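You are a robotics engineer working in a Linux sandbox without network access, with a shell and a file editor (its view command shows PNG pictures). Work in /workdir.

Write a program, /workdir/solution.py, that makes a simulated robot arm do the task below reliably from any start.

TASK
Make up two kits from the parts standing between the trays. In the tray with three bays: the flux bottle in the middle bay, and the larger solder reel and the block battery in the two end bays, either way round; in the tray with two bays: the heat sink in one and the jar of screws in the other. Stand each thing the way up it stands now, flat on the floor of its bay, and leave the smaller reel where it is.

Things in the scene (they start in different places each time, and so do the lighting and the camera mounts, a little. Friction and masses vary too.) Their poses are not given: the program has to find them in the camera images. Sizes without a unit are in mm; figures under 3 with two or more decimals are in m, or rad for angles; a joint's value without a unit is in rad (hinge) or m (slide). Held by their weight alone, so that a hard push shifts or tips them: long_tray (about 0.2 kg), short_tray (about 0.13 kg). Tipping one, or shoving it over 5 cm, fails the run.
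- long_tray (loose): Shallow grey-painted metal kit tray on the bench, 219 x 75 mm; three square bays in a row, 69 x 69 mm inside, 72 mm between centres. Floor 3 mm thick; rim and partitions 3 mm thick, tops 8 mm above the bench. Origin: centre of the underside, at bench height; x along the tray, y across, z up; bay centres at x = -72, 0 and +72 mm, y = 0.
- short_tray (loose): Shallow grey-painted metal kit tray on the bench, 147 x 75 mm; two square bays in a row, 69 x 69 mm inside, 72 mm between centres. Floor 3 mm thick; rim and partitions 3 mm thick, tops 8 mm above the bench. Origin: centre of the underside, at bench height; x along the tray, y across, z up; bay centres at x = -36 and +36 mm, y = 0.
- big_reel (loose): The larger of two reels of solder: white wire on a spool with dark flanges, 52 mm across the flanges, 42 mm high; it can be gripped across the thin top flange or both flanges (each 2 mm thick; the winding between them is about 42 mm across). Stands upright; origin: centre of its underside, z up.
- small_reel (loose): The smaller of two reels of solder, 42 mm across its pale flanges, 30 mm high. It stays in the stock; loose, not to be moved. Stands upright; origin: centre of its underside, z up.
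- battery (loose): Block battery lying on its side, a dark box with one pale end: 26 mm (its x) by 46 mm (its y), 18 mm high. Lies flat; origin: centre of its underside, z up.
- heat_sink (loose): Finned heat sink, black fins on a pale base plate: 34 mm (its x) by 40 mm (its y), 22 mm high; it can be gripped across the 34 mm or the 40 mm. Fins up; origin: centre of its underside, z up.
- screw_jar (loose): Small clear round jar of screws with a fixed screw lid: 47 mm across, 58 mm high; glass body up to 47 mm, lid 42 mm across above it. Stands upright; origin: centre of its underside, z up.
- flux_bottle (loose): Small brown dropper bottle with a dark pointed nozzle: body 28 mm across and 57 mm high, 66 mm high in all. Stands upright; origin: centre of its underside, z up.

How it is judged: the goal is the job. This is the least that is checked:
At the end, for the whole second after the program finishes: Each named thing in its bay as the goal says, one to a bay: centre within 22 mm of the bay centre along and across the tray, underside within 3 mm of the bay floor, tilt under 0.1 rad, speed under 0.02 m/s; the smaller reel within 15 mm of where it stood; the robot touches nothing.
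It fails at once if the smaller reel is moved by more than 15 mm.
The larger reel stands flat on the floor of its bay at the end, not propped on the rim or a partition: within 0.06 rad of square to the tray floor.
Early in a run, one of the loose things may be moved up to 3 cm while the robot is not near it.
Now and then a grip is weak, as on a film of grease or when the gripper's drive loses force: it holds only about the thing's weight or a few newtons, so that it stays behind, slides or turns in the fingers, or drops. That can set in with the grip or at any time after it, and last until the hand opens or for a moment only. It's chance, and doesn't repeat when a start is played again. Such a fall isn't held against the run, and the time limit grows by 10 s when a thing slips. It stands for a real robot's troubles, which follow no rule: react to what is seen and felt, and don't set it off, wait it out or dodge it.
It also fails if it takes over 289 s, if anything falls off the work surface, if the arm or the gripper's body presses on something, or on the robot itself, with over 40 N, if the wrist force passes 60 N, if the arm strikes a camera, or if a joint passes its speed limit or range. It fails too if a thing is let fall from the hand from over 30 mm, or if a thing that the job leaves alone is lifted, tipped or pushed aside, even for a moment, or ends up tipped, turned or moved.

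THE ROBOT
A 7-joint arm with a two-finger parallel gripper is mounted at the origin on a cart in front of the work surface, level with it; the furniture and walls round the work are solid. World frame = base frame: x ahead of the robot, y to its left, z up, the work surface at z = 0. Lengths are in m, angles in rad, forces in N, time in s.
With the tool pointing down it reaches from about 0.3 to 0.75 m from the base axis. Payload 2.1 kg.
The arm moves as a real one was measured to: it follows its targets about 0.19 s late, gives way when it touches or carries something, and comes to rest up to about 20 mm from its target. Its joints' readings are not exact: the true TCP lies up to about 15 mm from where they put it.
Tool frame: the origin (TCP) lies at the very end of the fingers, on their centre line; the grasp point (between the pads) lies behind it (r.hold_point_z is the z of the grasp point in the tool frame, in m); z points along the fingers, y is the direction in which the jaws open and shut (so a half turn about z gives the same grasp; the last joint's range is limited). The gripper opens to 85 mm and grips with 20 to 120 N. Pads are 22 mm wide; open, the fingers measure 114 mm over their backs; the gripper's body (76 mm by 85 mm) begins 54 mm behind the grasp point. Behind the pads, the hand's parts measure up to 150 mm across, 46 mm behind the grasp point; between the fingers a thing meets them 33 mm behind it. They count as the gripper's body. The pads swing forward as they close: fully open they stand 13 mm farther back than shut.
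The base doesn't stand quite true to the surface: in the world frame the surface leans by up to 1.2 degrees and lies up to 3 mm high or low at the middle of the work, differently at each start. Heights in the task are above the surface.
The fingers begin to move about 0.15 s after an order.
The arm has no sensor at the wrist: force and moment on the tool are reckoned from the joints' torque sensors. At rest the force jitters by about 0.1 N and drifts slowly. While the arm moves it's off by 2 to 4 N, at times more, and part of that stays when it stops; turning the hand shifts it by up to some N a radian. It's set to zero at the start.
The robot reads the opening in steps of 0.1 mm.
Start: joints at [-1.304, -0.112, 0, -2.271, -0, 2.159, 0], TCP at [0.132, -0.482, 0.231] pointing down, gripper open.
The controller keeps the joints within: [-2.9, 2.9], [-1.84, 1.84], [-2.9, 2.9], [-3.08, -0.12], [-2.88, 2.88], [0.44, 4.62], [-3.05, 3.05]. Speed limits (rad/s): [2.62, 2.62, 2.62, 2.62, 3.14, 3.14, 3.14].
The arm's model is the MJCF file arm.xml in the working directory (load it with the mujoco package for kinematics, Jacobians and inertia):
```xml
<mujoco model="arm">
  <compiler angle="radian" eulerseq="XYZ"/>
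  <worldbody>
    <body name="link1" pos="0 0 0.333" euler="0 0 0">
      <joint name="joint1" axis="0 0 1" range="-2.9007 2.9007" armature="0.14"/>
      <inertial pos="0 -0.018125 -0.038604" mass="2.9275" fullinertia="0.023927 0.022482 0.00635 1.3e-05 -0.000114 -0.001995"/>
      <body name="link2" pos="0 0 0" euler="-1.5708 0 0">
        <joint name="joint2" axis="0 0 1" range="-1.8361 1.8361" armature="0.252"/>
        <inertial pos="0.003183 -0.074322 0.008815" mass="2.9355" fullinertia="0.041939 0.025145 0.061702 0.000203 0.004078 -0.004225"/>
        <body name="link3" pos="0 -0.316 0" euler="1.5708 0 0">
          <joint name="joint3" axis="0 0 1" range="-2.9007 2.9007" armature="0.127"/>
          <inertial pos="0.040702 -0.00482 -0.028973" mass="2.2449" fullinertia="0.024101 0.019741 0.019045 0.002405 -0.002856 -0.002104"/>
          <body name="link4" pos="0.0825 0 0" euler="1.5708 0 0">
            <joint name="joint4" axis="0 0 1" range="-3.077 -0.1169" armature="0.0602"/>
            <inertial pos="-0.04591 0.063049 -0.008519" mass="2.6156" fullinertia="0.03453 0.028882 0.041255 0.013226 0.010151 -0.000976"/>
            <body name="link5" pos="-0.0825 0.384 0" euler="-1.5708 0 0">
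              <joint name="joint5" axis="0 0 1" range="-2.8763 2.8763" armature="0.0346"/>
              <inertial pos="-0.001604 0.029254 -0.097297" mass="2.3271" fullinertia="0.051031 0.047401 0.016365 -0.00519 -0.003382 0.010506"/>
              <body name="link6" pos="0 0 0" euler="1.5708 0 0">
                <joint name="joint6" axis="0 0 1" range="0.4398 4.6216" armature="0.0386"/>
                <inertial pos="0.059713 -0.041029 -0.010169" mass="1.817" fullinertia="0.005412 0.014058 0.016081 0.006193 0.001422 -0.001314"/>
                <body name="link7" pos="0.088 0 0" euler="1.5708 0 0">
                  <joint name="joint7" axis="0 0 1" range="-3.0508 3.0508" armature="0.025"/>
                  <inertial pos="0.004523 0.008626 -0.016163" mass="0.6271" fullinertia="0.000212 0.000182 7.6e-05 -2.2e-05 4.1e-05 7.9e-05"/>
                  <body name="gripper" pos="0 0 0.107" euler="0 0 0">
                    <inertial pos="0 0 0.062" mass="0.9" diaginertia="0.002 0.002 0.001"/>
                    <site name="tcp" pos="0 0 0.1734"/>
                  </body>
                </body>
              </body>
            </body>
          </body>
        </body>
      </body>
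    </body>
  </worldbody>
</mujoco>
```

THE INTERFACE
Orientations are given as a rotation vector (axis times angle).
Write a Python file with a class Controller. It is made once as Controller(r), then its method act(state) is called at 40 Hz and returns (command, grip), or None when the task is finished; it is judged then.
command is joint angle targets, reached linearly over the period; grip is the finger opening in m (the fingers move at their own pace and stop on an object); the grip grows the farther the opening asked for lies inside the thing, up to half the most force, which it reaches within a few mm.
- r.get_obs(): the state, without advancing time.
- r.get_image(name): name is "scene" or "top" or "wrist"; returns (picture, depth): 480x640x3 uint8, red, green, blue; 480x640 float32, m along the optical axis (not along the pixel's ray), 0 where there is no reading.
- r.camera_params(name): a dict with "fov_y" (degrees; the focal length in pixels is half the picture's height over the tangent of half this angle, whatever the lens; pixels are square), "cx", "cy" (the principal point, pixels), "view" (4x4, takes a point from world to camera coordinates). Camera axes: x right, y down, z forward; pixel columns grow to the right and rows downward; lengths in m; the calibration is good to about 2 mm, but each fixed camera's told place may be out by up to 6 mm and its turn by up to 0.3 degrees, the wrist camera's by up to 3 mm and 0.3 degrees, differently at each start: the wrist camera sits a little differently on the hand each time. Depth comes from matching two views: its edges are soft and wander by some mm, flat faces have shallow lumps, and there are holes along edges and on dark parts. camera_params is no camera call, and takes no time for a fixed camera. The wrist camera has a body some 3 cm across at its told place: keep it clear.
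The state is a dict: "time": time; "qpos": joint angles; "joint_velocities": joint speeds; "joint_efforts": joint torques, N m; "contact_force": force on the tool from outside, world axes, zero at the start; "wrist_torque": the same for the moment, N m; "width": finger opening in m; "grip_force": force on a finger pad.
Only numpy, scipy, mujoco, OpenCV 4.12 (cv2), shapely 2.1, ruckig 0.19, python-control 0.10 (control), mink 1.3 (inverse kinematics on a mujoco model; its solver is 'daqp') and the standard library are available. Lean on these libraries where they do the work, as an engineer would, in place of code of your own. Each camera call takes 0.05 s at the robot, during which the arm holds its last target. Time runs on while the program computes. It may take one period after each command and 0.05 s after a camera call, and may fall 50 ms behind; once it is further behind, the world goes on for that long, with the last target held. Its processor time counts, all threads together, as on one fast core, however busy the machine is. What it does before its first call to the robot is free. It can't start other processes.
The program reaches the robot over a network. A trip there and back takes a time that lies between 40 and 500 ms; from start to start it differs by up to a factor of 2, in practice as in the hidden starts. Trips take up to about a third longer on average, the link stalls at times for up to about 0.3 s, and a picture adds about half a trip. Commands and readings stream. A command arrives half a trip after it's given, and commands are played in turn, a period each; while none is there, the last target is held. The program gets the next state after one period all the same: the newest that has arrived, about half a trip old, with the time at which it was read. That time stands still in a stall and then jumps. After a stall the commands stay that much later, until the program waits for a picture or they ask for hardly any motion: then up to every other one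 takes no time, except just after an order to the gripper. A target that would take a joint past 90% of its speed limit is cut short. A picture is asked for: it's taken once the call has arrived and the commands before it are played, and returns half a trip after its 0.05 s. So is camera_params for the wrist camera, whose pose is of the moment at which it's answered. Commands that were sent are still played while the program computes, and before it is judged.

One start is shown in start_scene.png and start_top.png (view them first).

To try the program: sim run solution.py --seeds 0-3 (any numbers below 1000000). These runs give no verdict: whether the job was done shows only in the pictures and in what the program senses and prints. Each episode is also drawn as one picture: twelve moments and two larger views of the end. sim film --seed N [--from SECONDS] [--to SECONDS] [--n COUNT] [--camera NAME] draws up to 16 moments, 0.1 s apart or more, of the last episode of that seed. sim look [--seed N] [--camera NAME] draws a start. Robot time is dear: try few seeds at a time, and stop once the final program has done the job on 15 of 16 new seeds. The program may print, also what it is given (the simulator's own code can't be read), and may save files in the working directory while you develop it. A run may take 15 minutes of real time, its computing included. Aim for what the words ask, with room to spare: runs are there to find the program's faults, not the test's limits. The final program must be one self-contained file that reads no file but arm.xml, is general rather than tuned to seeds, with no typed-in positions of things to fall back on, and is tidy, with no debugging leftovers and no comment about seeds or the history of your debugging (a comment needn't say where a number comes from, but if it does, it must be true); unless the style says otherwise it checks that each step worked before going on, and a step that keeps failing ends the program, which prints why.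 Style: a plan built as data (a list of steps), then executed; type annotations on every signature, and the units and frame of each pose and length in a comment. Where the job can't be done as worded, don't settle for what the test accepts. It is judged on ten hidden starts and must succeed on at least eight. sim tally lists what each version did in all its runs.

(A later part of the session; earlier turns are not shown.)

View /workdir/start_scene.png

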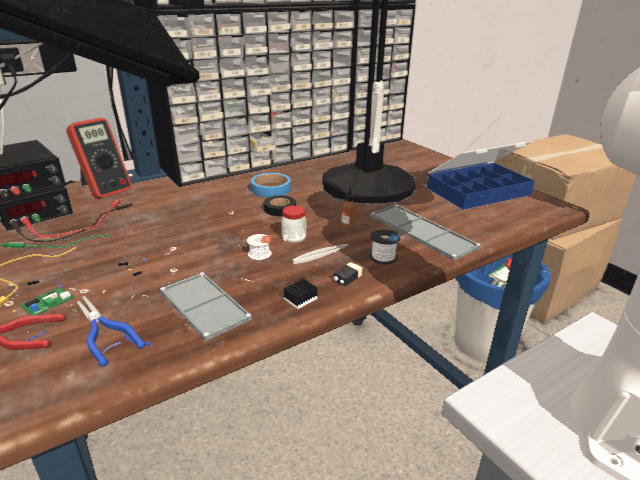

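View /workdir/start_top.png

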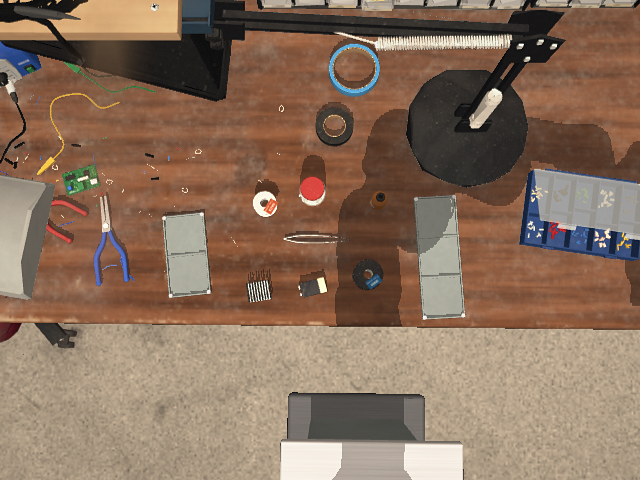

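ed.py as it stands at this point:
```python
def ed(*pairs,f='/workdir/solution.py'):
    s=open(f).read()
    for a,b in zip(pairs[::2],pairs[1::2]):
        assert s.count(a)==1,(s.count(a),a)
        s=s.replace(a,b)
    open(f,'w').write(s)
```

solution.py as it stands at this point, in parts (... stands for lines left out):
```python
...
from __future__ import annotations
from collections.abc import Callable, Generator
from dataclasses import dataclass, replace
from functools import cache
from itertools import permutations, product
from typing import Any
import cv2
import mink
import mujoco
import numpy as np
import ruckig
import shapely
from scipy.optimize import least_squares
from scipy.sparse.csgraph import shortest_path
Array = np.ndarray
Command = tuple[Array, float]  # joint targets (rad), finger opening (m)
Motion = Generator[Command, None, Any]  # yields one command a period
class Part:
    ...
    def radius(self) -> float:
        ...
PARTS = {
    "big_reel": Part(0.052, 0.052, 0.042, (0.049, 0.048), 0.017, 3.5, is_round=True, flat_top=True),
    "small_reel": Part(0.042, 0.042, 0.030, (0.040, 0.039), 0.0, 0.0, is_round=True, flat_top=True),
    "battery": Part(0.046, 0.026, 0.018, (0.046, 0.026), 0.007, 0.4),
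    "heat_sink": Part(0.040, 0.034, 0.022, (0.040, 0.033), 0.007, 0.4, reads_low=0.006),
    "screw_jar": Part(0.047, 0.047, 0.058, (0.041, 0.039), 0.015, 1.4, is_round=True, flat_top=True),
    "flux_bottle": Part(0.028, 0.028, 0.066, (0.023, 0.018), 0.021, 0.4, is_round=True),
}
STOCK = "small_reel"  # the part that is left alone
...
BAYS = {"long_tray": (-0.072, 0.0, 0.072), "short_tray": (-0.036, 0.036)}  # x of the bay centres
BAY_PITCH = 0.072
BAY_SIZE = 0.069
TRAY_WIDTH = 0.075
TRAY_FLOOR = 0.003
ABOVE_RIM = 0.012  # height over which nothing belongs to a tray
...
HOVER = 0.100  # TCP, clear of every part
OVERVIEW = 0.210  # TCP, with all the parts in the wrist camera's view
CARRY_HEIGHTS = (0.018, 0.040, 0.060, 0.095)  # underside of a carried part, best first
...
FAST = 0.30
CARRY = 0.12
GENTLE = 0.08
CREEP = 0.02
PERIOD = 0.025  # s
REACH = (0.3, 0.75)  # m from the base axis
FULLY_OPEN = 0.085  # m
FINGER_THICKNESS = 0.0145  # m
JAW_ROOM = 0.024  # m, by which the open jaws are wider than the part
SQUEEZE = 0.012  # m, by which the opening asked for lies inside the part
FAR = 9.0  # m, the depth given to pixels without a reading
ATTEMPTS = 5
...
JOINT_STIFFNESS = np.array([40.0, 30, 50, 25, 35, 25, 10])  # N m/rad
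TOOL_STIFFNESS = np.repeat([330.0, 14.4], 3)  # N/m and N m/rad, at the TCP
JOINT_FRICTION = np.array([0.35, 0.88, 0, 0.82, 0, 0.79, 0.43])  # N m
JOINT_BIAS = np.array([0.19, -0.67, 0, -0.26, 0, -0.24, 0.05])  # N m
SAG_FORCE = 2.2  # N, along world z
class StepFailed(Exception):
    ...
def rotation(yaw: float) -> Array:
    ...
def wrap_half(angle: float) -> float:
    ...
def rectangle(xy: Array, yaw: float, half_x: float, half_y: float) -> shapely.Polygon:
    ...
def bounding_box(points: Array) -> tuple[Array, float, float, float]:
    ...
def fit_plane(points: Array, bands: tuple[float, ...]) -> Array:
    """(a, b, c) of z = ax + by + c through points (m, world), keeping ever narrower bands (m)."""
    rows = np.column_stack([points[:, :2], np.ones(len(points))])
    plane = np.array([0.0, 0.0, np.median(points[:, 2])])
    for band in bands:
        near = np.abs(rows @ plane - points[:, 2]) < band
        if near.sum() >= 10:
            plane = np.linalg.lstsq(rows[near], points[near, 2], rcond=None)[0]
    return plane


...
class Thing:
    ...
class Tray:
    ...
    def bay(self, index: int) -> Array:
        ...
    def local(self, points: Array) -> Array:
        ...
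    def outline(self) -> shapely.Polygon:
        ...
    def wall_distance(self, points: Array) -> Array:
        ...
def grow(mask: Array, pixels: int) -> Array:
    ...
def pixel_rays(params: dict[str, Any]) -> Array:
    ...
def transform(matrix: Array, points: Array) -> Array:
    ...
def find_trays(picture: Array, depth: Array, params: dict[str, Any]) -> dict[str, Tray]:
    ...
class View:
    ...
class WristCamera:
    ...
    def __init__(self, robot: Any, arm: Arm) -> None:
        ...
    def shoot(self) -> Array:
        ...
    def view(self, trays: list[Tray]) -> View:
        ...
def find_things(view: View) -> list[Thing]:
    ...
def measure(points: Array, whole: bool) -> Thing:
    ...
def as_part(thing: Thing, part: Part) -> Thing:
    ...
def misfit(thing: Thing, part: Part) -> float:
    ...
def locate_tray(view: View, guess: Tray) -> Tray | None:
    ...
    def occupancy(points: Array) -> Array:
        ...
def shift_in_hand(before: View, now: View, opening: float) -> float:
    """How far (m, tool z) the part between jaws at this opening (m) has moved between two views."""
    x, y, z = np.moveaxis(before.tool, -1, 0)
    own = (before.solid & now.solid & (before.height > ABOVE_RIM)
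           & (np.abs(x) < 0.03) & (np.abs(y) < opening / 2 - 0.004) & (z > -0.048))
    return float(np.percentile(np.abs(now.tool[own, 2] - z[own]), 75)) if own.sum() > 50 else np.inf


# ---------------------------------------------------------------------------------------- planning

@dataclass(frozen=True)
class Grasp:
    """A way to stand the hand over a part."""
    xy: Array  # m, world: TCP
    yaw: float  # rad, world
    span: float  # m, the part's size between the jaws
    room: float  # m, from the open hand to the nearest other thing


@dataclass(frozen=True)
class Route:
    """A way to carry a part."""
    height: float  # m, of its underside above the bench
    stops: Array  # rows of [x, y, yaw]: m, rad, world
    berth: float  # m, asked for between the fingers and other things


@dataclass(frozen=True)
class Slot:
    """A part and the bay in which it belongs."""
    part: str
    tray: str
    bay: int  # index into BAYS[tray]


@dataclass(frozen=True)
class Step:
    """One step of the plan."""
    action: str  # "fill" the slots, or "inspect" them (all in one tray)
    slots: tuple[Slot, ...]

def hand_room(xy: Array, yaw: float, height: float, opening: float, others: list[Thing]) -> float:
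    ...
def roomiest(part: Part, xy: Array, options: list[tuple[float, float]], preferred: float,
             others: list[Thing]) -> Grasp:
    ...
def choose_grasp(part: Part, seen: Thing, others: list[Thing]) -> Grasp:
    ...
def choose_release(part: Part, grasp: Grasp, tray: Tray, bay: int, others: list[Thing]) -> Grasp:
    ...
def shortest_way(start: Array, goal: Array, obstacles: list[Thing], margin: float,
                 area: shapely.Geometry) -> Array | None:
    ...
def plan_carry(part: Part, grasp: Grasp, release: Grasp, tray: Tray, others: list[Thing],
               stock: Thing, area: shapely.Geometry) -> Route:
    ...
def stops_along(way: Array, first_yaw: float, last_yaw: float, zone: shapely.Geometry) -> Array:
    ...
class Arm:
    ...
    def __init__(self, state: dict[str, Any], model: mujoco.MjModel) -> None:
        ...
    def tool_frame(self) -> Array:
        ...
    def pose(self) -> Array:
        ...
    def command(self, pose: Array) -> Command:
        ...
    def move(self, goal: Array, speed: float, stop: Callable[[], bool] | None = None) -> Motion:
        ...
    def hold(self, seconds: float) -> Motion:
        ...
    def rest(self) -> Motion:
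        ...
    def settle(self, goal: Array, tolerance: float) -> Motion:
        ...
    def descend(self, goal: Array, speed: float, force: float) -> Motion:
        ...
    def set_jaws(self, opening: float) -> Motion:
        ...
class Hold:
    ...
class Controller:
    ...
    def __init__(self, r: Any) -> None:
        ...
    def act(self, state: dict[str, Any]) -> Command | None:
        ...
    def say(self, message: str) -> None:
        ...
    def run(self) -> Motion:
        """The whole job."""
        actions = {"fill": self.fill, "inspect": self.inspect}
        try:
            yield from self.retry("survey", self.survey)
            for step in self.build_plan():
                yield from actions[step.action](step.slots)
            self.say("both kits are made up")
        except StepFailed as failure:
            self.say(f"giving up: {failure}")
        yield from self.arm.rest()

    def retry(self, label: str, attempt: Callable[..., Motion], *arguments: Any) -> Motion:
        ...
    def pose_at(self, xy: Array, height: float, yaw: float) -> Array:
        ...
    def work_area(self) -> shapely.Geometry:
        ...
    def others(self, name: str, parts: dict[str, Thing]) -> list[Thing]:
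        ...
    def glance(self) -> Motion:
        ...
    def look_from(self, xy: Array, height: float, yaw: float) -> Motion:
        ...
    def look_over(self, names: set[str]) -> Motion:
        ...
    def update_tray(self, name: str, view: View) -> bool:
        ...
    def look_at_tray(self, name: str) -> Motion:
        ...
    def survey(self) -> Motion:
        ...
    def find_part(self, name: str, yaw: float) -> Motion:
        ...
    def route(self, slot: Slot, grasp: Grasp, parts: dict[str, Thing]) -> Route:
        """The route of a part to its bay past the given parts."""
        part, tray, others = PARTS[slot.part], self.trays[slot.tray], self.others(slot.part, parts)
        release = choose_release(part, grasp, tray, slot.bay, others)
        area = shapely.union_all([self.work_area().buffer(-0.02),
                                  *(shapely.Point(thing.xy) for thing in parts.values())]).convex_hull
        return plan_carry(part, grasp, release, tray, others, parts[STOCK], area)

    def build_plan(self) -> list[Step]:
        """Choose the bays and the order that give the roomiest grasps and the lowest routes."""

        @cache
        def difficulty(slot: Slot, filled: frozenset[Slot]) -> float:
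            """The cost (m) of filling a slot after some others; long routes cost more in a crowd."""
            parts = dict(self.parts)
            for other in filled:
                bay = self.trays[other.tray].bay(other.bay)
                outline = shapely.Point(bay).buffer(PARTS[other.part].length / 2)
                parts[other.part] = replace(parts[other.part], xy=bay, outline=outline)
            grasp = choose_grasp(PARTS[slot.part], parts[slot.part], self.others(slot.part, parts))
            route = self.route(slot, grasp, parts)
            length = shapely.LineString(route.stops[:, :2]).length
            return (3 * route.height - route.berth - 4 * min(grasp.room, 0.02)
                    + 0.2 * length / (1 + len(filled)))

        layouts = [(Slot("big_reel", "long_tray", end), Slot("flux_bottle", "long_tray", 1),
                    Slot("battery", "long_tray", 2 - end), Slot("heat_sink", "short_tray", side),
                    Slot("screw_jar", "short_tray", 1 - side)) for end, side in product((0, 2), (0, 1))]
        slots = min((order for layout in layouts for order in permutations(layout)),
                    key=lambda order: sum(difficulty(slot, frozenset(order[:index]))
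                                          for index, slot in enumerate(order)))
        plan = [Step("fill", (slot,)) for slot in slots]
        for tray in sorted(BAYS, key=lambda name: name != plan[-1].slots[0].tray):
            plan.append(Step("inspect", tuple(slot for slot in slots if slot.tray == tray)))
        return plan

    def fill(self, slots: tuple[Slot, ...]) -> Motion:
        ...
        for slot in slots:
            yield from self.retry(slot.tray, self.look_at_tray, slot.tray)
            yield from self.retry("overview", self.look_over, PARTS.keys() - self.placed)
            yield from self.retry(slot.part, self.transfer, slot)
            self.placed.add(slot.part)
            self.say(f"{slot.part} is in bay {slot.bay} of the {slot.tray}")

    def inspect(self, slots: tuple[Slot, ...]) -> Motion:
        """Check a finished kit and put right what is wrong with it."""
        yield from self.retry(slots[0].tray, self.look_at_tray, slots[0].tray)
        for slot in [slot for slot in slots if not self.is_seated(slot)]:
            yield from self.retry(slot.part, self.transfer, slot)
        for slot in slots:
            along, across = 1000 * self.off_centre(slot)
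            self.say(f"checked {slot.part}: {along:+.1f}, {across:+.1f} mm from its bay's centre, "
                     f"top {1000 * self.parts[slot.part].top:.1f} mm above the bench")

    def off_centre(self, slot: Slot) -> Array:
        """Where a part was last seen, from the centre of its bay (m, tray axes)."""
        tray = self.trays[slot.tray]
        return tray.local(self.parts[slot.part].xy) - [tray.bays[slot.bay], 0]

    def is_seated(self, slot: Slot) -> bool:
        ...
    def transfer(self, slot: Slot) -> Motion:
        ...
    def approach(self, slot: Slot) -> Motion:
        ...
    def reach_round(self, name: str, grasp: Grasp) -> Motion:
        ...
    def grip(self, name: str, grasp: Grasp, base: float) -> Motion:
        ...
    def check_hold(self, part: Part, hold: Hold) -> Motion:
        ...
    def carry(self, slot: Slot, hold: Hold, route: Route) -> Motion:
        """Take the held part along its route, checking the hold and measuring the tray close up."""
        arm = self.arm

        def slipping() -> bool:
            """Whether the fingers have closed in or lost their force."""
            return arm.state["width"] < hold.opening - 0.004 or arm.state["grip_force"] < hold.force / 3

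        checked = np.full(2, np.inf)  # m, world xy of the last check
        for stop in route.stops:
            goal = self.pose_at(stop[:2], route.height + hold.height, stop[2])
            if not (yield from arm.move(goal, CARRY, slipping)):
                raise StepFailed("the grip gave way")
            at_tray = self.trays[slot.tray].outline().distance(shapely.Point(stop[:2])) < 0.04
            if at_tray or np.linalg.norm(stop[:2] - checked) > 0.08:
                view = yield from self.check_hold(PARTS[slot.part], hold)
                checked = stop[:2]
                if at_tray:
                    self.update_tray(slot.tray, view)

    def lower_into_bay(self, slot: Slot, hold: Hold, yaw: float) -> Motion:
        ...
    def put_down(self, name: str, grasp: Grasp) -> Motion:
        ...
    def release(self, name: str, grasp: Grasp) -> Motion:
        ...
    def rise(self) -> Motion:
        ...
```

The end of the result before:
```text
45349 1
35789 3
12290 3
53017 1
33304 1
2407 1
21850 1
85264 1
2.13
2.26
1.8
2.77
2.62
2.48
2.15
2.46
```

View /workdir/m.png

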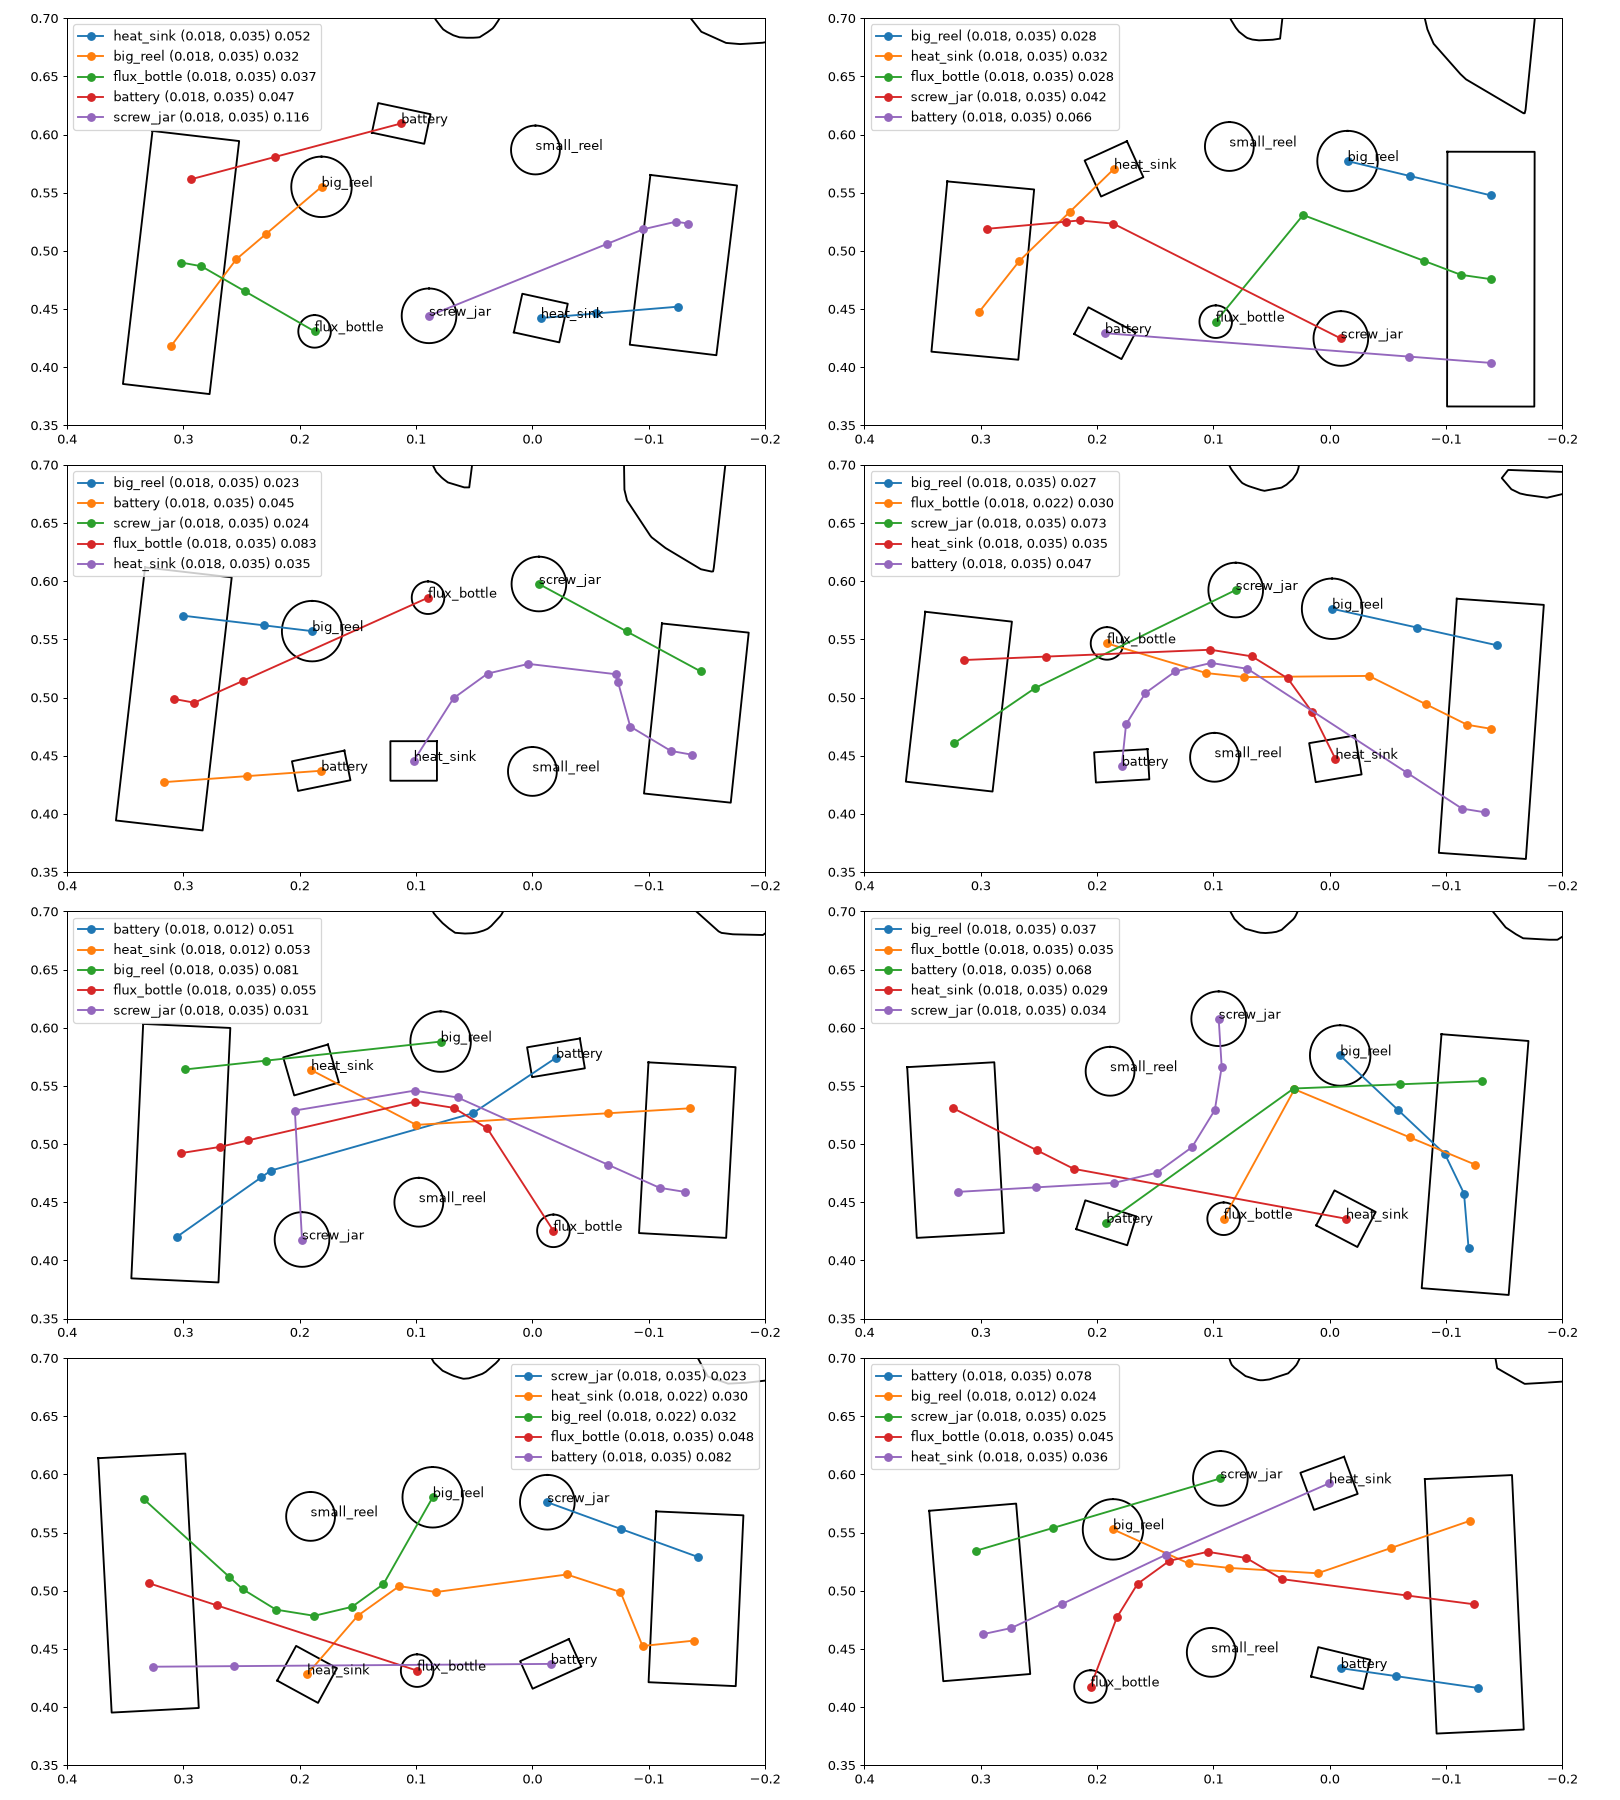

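```bash
cd /workdir; python - <<'E'
from ed import ed
ed('''        for stop in route.stops:
''','''        for number, stop in enumerate(route.stops, 1):
''',
'''            if at_tray or np.linalg.norm(stop[:2] - checked) > 0.08:
''','''            spacing = 0.03 if at_tray else 0.08  # m between checks
            if number == len(route.stops) or np.linalg.norm(stop[:2] - checked) > spacing:
''',
'''    action: str  # "fill" the slots, or "inspect" them (all in one tray)
    slots: tuple[Slot, ...]
''','''    action: str  # "fill" a slot, "inspect" the slots of a tray, or "check_stock" against a sighting
    subject: Slot | tuple[Slot, ...] | Thing
''',
'"inspect": self.inspect}','"inspect": self.inspect, "check_stock": self.check_stock}','(step.slots)','(step.subject)',
'Step("fill", (slot,))','Step("fill", slot)','plan[-1].slots[0].tray','slots[-1].tray',
'        return plan\n','        return plan + [Step("check_stock", self.parts[STOCK])]\n')
s=open('solution.py').read()
ed(s[s.index('    def fill('):s.index('    def inspect(')],'''    def fill(self, slot: Slot) -> Motion:
        """Stand a part in its bay, after a fresh look at the tray and at what may be in the way."""
        yield from self.retry(slot.tray, self.look_at_tray, slot.tray)
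        yield from self.retry("overview", self.look_over, PARTS.keys() - self.placed)
        yield from self.retry(slot.part, self.transfer, slot)
        self.placed.add(slot.part)
        self.say(f"{slot.part} is in bay {slot.bay} of the {slot.tray}")

''','    def off_centre(','''    def check_stock(self, before: Thing) -> Motion:
        """Check that the stock still stands, and say how far from where it was seen before."""
        yield from self.retry(STOCK, self.look_over, {STOCK})
        distance = np.linalg.norm(self.parts[STOCK].xy - before.xy)
        self.say(f"checked {STOCK}: upright, {1000 * distance:.1f} mm from where it was first seen")

    def off_centre(''')
E
awk 'length>106' solution.py; sed -n '/^class Hold/,$p' solution.py; time sim run solution.py --seeds 100-103
```

```text
class Hold:
    """A part as it was when the jaws had closed on it."""
    view: View
    opening: float  # m
    force: float  # N, on a pad
    offset: float  # m, tool x of the part's centre
    height: float  # m, of the TCP above the part's underside


class Controller:
    """Surveys the bench, builds the plan and executes it."""

    def __init__(self, r: Any) -> None:
        cv2.setNumThreads(1)
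        model = mujoco.MjModel.from_xml_path("arm.xml")
        self.robot = r
        self.arm = Arm(r.get_obs(), model)
        self.camera = WristCamera(r, self.arm)
        self.trays: dict[str, Tray] = {}
        self.parts: dict[str, Thing] = {}  # each as last seen
        self.placed: set[str] = set()  # the parts that are in their bays
        self.in_view: set[str] = set()  # the parts recognised in the last view
        self.strays: list[Thing] = []  # the rest of the last view
        self.clutter: list[Thing] = []  # what stands round the work area
        self.feet: list[Array] = []  # m, world: measured points of the bench
        self.script = self.run()

    def act(self, state: dict[str, Any]) -> Command | None:
        """The command for this period, or None at the end."""
        self.arm.state = state
        return next(self.script, None)

    def say(self, message: str) -> None:
        """Print a message with the time."""
        print(f"[{self.arm.state['time']:5.1f} s] {message}")

    def run(self) -> Motion:
        """The whole job."""
        actions = {"fill": self.fill, "inspect": self.inspect, "check_stock": self.check_stock}
        try:
            yield from self.retry("survey", self.survey)
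            for step in self.build_plan():
                yield from actions[step.action](step.subject)
            self.say("both kits are made up")
        except StepFailed as failure:
            self.say(f"giving up: {failure}")
        yield from self.arm.rest()

    def retry(self, label: str, attempt: Callable[..., Motion], *arguments: Any) -> Motion:
        """Make an attempt until it works, ATTEMPTS times at the most."""
        for number in range(1, ATTEMPTS + 1):
            try:
                return (yield from attempt(*arguments))
            except StepFailed as failure:
                self.say(f"{label}, attempt {number}: {failure}")
                yield from self.rise()
                if number == ATTEMPTS:
                    raise StepFailed(f"{label} keeps failing: {failure}") from failure

    # Knowing where things are.

    def pose_at(self, xy: Array, height: float, yaw: float) -> Array:
        """The pose over xy (m, world) at a height (m) above the bench as measured nearby."""
        bench = 0.0
        if self.feet:
            feet = np.array(self.feet)
            away = feet[:, :2] - xy
            weight = 1 / (np.linalg.norm(away, axis=1) + 0.03)
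            rows = np.column_stack([away, np.ones(len(feet))]) * weight[:, None]
            level = 0.1 * np.eye(2, 3)  # keeps the slope small where the points leave it open
            bench = np.linalg.lstsq(np.vstack([rows, level]), np.append(feet[:, 2] * weight, [0, 0]),
                                    rcond=None)[0][2]
        return np.array([*xy, bench + height, yaw])

    def work_area(self) -> shapely.Geometry:
        """The trays and the bench between them (m, world xy)."""
        return shapely.union_all([tray.outline() for tray in self.trays.values()]).convex_hull

    def others(self, name: str, parts: dict[str, Thing]) -> list[Thing]:
        """Everything that stands on the bench but the named part."""
        return [thing for other, thing in parts.items() if other != name] + self.clutter

    def glance(self) -> Motion:
        """Let the arm come to rest; returns a view."""
        yield from self.arm.hold(0.35)
        return self.camera.view(list(self.trays.values()))

    def look_from(self, xy: Array, height: float, yaw: float) -> Motion:
        """Note the parts seen with the TCP over xy (m, world) at a height (m); returns the view."""
        yield from self.arm.move(self.pose_at(xy, height, yaw), FAST)
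        view = yield from self.glance()
        self.feet.append(view.foot)
        things = find_things(view)
        area = self.work_area().buffer(0.07)
        pairs = sorted((misfit(thing, part), name, index)
                       for index, thing in enumerate(things) for name, part in PARTS.items()
                       if thing.whole and shapely.contains_xy(area, *thing.xy))
        matches: dict[str, int] = {}
        for error, name, index in pairs:
            if error < 0.009 and name not in matches and index not in matches.values():
                matches[name] = index
                self.parts[name] = as_part(things[index], PARTS[name])
        self.in_view = set(matches)
        self.strays = [thing for index, thing in enumerate(things) if index not in matches.values()]
        return view

    def look_over(self, names: set[str]) -> Motion:
        """Look down from high up, from one place after another, until all these parts were seen."""
        middle = np.mean([tray.xy for tray in self.trays.values()], axis=0)
        for offset in ((0.045, 0.0), (-0.01, 0.0), (0.08, 0.05), (0.08, -0.05)):  # m, world xy
            yield from self.look_from(middle + offset, OVERVIEW, 0.0)
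            names = names - self.in_view
            if not names:
                return
        raise StepFailed(f"not found standing: {', '.join(sorted(names))}")

    def update_tray(self, name: str, view: View) -> bool:
        """Measure a tray anew; False if the view shows too little of it."""
        tray = locate_tray(view, self.trays[name])
        if tray:
            self.trays[name] = tray
        return tray is not None

    def look_at_tray(self, name: str) -> Motion:
        """Measure a tray and what stands in it."""
        view = yield from self.look_from(self.trays[name].xy + [0.03, 0], HOVER + 0.03, 0.0)
        if not self.update_tray(name, view):
            raise StepFailed(f"the wrist camera does not find the {name}")

    def survey(self) -> Motion:
        """Find both trays, all the parts and the clutter round them."""
        asked = self.robot.get_obs()["time"]
        picture, depth = self.robot.get_image("top")
        self.arm.trip = float(np.clip((self.robot.get_obs()["time"] - asked - 0.05) / 1.5, 0.05, 0.6))
        self.trays |= find_trays(picture, depth, self.robot.camera_params("top"))
        if len(self.trays) < len(BAYS):
            raise StepFailed("the top camera does not show both trays")
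        yield from self.look_over(set(PARTS))
        taken = shapely.union_all([self.work_area(), *(part.outline for part in self.parts.values())])
        self.clutter = [thing for thing in self.strays if taken.distance(shapely.Point(thing.xy)) > 0.02]

    def find_part(self, name: str, yaw: float) -> Motion:
        """Measure a part from above, at a yaw (rad); it may have moved or lie askew. Returns the view."""
        last = self.parts[name].xy
        for ahead, height in ((0.0, HOVER), (0.03, OVERVIEW)):  # m, tool x; m above the bench
            view = yield from self.look_from(last + ahead * rotation(yaw)[:, 0], height, yaw)
            if name in self.in_view:
                return view
            known = [thing.outline for thing in self.others(name, self.parts)]
            unknown = [thing for thing in self.strays
                       if thing.whole and 0.015 < thing.width and thing.length < 0.085
                       and np.linalg.norm(thing.xy - last) < 0.12
                       and not shapely.contains_xy(known, *thing.xy).any()]
            if unknown:
                self.parts[name] = min(unknown, key=lambda thing: misfit(thing, PARTS[name]))
                return view
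        yield from self.look_over({name})
        raise StepFailed("it is not where it was last seen")

    # The plan.

    def route(self, slot: Slot, grasp: Grasp, parts: dict[str, Thing]) -> Route:
        """The route of a part to its bay past the given parts."""
        part, tray, others = PARTS[slot.part], self.trays[slot.tray], self.others(slot.part, parts)
        release = choose_release(part, grasp, tray, slot.bay, others)
        area = shapely.union_all([self.work_area().buffer(-0.02),
                                  *(shapely.Point(thing.xy) for thing in parts.values())]).convex_hull
        return plan_carry(part, grasp, release, tray, others, parts[STOCK], area)

    def build_plan(self) -> list[Step]:
        """Choose the bays and the order that give the roomiest grasps and the lowest routes."""

        @cache
        def difficulty(slot: Slot, filled: frozenset[Slot]) -> float:
            """The cost (m) of filling a slot after some others; long routes cost more in a crowd."""
            parts = dict(self.parts)
            for other in filled:
                bay = self.trays[other.tray].bay(other.bay)
                outline = shapely.Point(bay).buffer(PARTS[other.part].length / 2)
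                parts[other.part] = replace(parts[other.part], xy=bay, outline=outline)
            grasp = choose_grasp(PARTS[slot.part], parts[slot.part], self.others(slot.part, parts))
            route = self.route(slot, grasp, parts)
            length = shapely.LineString(route.stops[:, :2]).length
            return (3 * route.height - route.berth - 4 * min(grasp.room, 0.02)
                    + 0.2 * length / (1 + len(filled)))

        layouts = [(Slot("big_reel", "long_tray", end), Slot("flux_bottle", "long_tray", 1),
                    Slot("battery", "long_tray", 2 - end), Slot("heat_sink", "short_tray", side),
                    Slot("screw_jar", "short_tray", 1 - side)) for end, side in product((0, 2), (0, 1))]
        slots = min((order for layout in layouts for order in permutations(layout)),
                    key=lambda order: sum(difficulty(slot, frozenset(order[:index]))
                                          for index, slot in enumerate(order)))
        plan = [Step("fill", slot) for slot in slots]
        for tray in sorted(BAYS, key=lambda name: name != slots[-1].tray):
            plan.append(Step("inspect", tuple(slot for slot in slots if slot.tray == tray)))
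        return plan + [Step("check_stock", self.parts[STOCK])]

    def fill(self, slot: Slot) -> Motion:
        """Stand a part in its bay, after a fresh look at the tray and at what may be in the way."""
        yield from self.retry(slot.tray, self.look_at_tray, slot.tray)
        yield from self.retry("overview", self.look_over, PARTS.keys() - self.placed)
        yield from self.retry(slot.part, self.transfer, slot)
        self.placed.add(slot.part)
        self.say(f"{slot.part} is in bay {slot.bay} of the {slot.tray}")

    def inspect(self, slots: tuple[Slot, ...]) -> Motion:
        """Check a finished kit and put right what is wrong with it."""
        yield from self.retry(slots[0].tray, self.look_at_tray, slots[0].tray)
        for slot in [slot for slot in slots if not self.is_seated(slot)]:
            yield from self.retry(slot.part, self.transfer, slot)
        for slot in slots:
            along, across = 1000 * self.off_centre(slot)
            self.say(f"checked {slot.part}: {along:+.1f}, {across:+.1f} mm from its bay's centre, "
                     f"top {1000 * self.parts[slot.part].top:.1f} mm above the bench")

    def check_stock(self, before: Thing) -> Motion:
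        """Check that the stock still stands, and say how far from where it was seen before."""
        yield from self.retry(STOCK, self.look_over, {STOCK})
        distance = np.linalg.norm(self.parts[STOCK].xy - before.xy)
        self.say(f"checked {STOCK}: upright, {1000 * distance:.1f} mm from where it was first seen")

    def off_centre(self, slot: Slot) -> Array:
        """Where a part was last seen, from the centre of its bay (m, tray axes)."""
        tray = self.trays[slot.tray]
        return tray.local(self.parts[slot.part].xy) - [tray.bays[slot.bay], 0]

    def is_seated(self, slot: Slot) -> bool:
        """Whether the last view shows a part upright and flat on the floor of its bay."""
        part, seen = PARTS[slot.part], self.parts[slot.part]
        play = min((BAY_SIZE - part.length) / 2, 0.014)  # m
        return bool(slot.part in self.in_view and np.abs(self.off_centre(slot)).max() < play
                    and seen.top < part.height + TRAY_FLOOR + 0.003
                    and (seen.tilt < 0.05 or not part.flat_top))

    # Moving one part.

    def transfer(self, slot: Slot) -> Motion:
        """One attempt at taking a part from wherever it is to its bay."""
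        grasp = yield from self.approach(slot)
        if self.is_seated(slot):
            return
        route = self.route(slot, grasp, self.parts)
        yaw = route.stops[-1, 2]
        base = yield from self.reach_round(slot.part, grasp)
        try:
            hold = yield from self.grip(slot.part, grasp, base)
            yield from self.carry(slot, hold, route)
            yield from self.lower_into_bay(slot, hold, yaw)
        except StepFailed:
            yield from self.put_down(slot.part, grasp)
            yield from self.release(slot.part, grasp)
            raise
        yield from self.release(slot.part, grasp)
        view = yield from self.find_part(slot.part, yaw)
        self.update_tray(slot.tray, view)
        if not self.is_seated(slot):
            raise StepFailed("it does not stand flat in its bay")

    def approach(self, slot: Slot) -> Motion:
        """Hover over a part until it is seen where it was expected; returns the grasp."""
        name, part = slot.part, PARTS[slot.part]
        grasp = choose_grasp(part, self.parts[name], self.others(name, self.parts))
        for _ in range(3):
            view = yield from self.find_part(name, grasp.yaw)
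            grasp = choose_grasp(part, self.parts[name], self.others(name, self.parts))
            if np.linalg.norm(grasp.xy - self.arm.aim[:2]) < 0.015:
                break
        if self.trays[slot.tray].outline().intersects(self.parts[name].outline):
            self.update_tray(slot.tray, view)
        return grasp

    def reach_round(self, name: str, grasp: Grasp) -> Motion:
        """Lower the open jaws round a part; returns the world z (m) of the part's underside."""
        arm, part, seen = self.arm, PARTS[name], self.parts[name]
        if seen.top < part.height - part.reads_low - 0.006:
            raise StepFailed("it has fallen over")
        if grasp.room < 0.002:
            raise StepFailed("there is no room for the fingers")
        on_tray = any(tray.outline().distance(seen.outline) < 0.02 for tray in self.trays.values())
        base = float(np.clip(seen.top - part.height, 0, 0.008)) if on_tray else 0.0  # m, its underside
        arm.opening = grasp.span + JAW_ROOM
        yield from arm.move(self.pose_at(grasp.xy, HOVER, grasp.yaw), FAST)
        goal = self.pose_at(grasp.xy, base + part.grip_height, grasp.yaw)
        if not (yield from arm.descend(goal, GENTLE, 12.0)):
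            raise StepFailed("the fingers met something on the way down")
        yield from arm.settle(goal, 0.003)
        return goal[2] - part.grip_height

    def grip(self, name: str, grasp: Grasp, base: float) -> Motion:
        """Close the jaws on a part whose underside is at world z = base (m); returns the hold."""
        arm = self.arm
        yield from arm.set_jaws(grasp.span - SQUEEZE)
        view = self.camera.view(list(self.trays.values()))
        opening, force, pose = arm.state["width"], arm.state["grip_force"], arm.pose()
        if abs(opening - grasp.span) > 0.008:
            raise StepFailed(f"the jaws closed to {1000 * opening:.0f} mm, not {1000 * grasp.span:.0f}")
        arm.load = PARTS[name].weight
        offset = float((self.parts[name].xy - pose[:2]) @ rotation(pose[3])[:, 0])
        return Hold(view, opening, force, offset, pose[2] - base)

    def check_hold(self, part: Part, hold: Hold) -> Motion:
        """Make sure that the part sits in the jaws as it did; returns the view."""
        view = yield from self.glance()
        if self.arm.state["width"] < hold.opening - 0.004:
            raise StepFailed("it slipped out of the jaws")
        shift = shift_in_hand(hold.view, view, hold.opening)
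        if shift > 0.004 + part.reads_low / 3:
            raise StepFailed("it has moved in the jaws")
        return view

    def carry(self, slot: Slot, hold: Hold, route: Route) -> Motion:
        """Take the held part along its route, checking the hold and measuring the tray close up."""
        arm = self.arm

        def slipping() -> bool:
            """Whether the fingers have closed in or lost their force."""
            return arm.state["width"] < hold.opening - 0.004 or arm.state["grip_force"] < hold.force / 3

        checked = np.full(2, np.inf)  # m, world xy of the last check
        for number, stop in enumerate(route.stops, 1):
            goal = self.pose_at(stop[:2], route.height + hold.height, stop[2])
            if not (yield from arm.move(goal, CARRY, slipping)):
                raise StepFailed("the grip gave way")
            at_tray = self.trays[slot.tray].outline().distance(shapely.Point(stop[:2])) < 0.04
            spacing = 0.03 if at_tray else 0.08  # m between checks
            if number == len(route.stops) or np.linalg.norm(stop[:2] - checked) > spacing:
                view = yield from self.check_hold(PARTS[slot.part], hold)
                checked = stop[:2]
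                if at_tray:
                    self.update_tray(slot.tray, view)

    def lower_into_bay(self, slot: Slot, hold: Hold, yaw: float) -> Motion:
        """Centre the held part over its bay at a yaw (rad, world) and press it lightly on the floor."""
        arm = self.arm
        xy = self.trays[slot.tray].bay(slot.bay) - hold.offset * rotation(yaw)[:, 0]
        gap, press = 0.011, 0.003  # m: of the part over the floor at first; of the aim under it
        above = self.pose_at(xy, TRAY_FLOOR + gap + hold.height, yaw)
        yield from arm.move(above, GENTLE)
        yield from arm.settle(above, 0.002)
        yield from arm.descend(arm.aim - [0, 0, gap + press, 0], CREEP, 8.0)
        yield from arm.rest()

    def put_down(self, name: str, grasp: Grasp) -> Motion:
        """Stand a part on whatever is under it, if it is still between the jaws."""
        arm = self.arm
        goal = self.pose_at(arm.aim[:2], PARTS[name].grip_height, arm.aim[3])
        held = arm.state["grip_force"] > 1.0 or arm.state["width"] > grasp.span - SQUEEZE + 0.001
        if held and goal[2] < arm.aim[2]:
            yield from arm.descend(goal, CREEP, 7.0)
        yield from arm.rest()

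    def release(self, name: str, grasp: Grasp) -> Motion:
        """Let go of a part, note where, and draw the hand up."""
        yield from self.arm.set_jaws(min(max(grasp.span, self.arm.state["width"]) + JAW_ROOM, FULLY_OPEN))
        self.arm.load = 0.0
        self.parts[name] = replace(self.parts[name], xy=self.arm.pose()[:2])
        yield from self.rise()

    def rise(self) -> Motion:
        """Take the empty hand straight up, clear of every part, and open the jaws wide."""
        goal = self.pose_at(self.arm.aim[:2], HOVER, self.arm.aim[3])
        if goal[2] > self.arm.aim[2]:
            yield from self.arm.move(goal, CARRY)
        self.arm.opening = FULLY_OPEN
seed 100: ran (169.17 s, 4.64 s of it while the program computed)
  peaks (forces smoothed over 0.04 s; joint_speed as a share of its limit): {'wrist_N': 6.19, 'joint_speed': 0.44}
  printed:
    [ 38.1 s] screw_jar is in bay 0 of the short_tray
    [ 67.3 s] big_reel is in bay 0 of the long_tray
    [ 96.1 s] flux_bottle is in bay 1 of the long_tray
    [127.4 s] heat_sink is in bay 1 of the short_tray
    [158.4 s] battery is in bay 2 of the long_tray
    [160.4 s] checked big_reel: -0.3, -0.6 mm from its bay's centre, top 45.3 mm above the bench
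    [160.4 s] checked flux_bottle: +1.4, +0.7 mm from its bay's centre, top 69.6 mm above the bench
    [160.4 s] checked battery: -4.0, -2.3 mm from its bay's centre, top 20.3 mm above the bench
    [163.8 s] checked screw_jar: +3.7, +0.2 mm from its bay's centre, top 60.8 mm above the bench
    [163.8 s] checked heat_sink: -1.7, +0.9 mm from its bay's centre, top 23.6 mm above the bench
    [166.5 s] checked small_reel: upright, 1.3 mm from where it was first seen
    [166.5 s] both kits are made up
seed 101: ran (170.97 s, 3.85 s of it while the program computed)
  peaks (forces smoothed over 0.04 s; joint_speed as a share of its limit): {'wrist_N': 7.24, 'joint_speed': 0.44}
  printed:
    [ 36.9 s] flux_bottle is in bay 1 of the long_tray
    [ 64.8 s] screw_jar is in bay 0 of the short_tray
    [ 95.0 s] big_reel is in bay 0 of the long_tray
    [126.3 s] heat_sink is in bay 1 of the short_tray
    [160.2 s] battery is in bay 2 of the long_tray
    [162.2 s] checked flux_bottle: +2.0, +1.3 mm from its bay's centre, top 69.4 mm above the bench
    [162.2 s] checked big_reel: +0.3, +0.5 mm from its bay's centre, top 45.3 mm above the bench
    [162.2 s] checked battery: -3.0, -0.3 mm from its bay's centre, top 20.3 mm above the bench
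    [165.5 s] checked screw_jar: +1.2, +1.2 mm from its bay's centre, top 60.8 mm above the bench
    [165.5 s] checked heat_sink: +0.3, -2.8 mm from its bay's centre, top 20.7 mm above the bench
    [168.2 s] checked small_reel: upright, 1.2 mm from where it was first seen
    [168.2 s] both kits are made up
seed 102: ran (162.61 s, 4.06 s of it while the program computed)
  peaks (forces smoothed over 0.04 s; joint_speed as a share of its limit): {'wrist_N': 6.85, 'joint_speed': 0.41}
  printed:
    [ 34.0 s] big_reel is in bay 2 of the long_tray
    [ 58.7 s] flux_bottle is in bay 1 of the long_tray
    [ 90.0 s] heat_sink is in bay 0 of the short_tray
    [119.3 s] screw_jar is in bay 1 of the short_tray
    [151.6 s] battery is in bay 0 of the long_tray
    [153.9 s] checked big_reel: -3.8, -3.2 mm from its bay's centre, top 45.2 mm above the bench
    [153.9 s] checked flux_bottle: -0.5, -0.9 mm from its bay's centre, top 69.6 mm above the bench
    [153.9 s] checked battery: -5.1, -3.2 mm from its bay's centre, top 20.4 mm above the bench
    [157.4 s] checked heat_sink: -3.0, +0.6 mm from its bay's centre, top 22.1 mm above the bench
    [157.4 s] checked screw_jar: -0.5, +0.0 mm from its bay's centre, top 60.6 mm above the bench
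    [160.0 s] checked small_reel: upright, 0.2 mm from where it was first seen
    [160.0 s] both kits are made up
seed 103: ran (176.23 s, 4.13 s of it while the program computed)
  peaks (forces smoothed over 0.04 s; joint_speed as a share of its limit): {'wrist_N': 9.18, 'joint_speed': 0.44}
  printed:
    [ 37.9 s] big_reel is in bay 2 of the long_tray
    [ 62.1 s] heat_sink is in bay 0 of the short_tray
    [ 91.7 s] battery is in bay 0 of the long_tray
    [112.1 s] flux_bottle, attempt 1: the grip gave way
    [129.9 s] flux_bottle is in bay 1 of the long_tray
    [166.0 s] screw_jar is in bay 1 of the short_tray
    [167.8 s] checked heat_sink: -5.2, -2.1 mm from its bay's centre, top 21.2 mm above the bench
    [167.8 s] checked screw_jar: -1.9, -2.0 mm from its bay's centre, top 60.6 mm above the bench
    [171.1 s] checked big_reel: -0.1, -0.5 mm from its bay's centre, top 45.2 mm above the bench
    [171.1 s] checked battery: +4.2, -0.7 mm from its bay's centre, top 20.4 mm above the bench
    [171.1 s] checked flux_bottle: +2.1, +2.4 mm from its bay's centre, top 69.6 mm above the bench
    [173.7 s] checked small_reel: upright, 0.9 mm from where it was first seen
    [173.7 s] both kits are made up
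seed 100 drawn, picture: /workdir/pics/film_18_100.png
seed 101 drawn, picture: /workdir/pics/film_18_101.png
seed 102 drawn, picture: /workdir/pics/film_18_102.png
seed 103 drawn, picture: /workdir/pics/film_18_103.png
4 run

real	3m46.777s
user	0m0.025s
sys	0m0.004s
```

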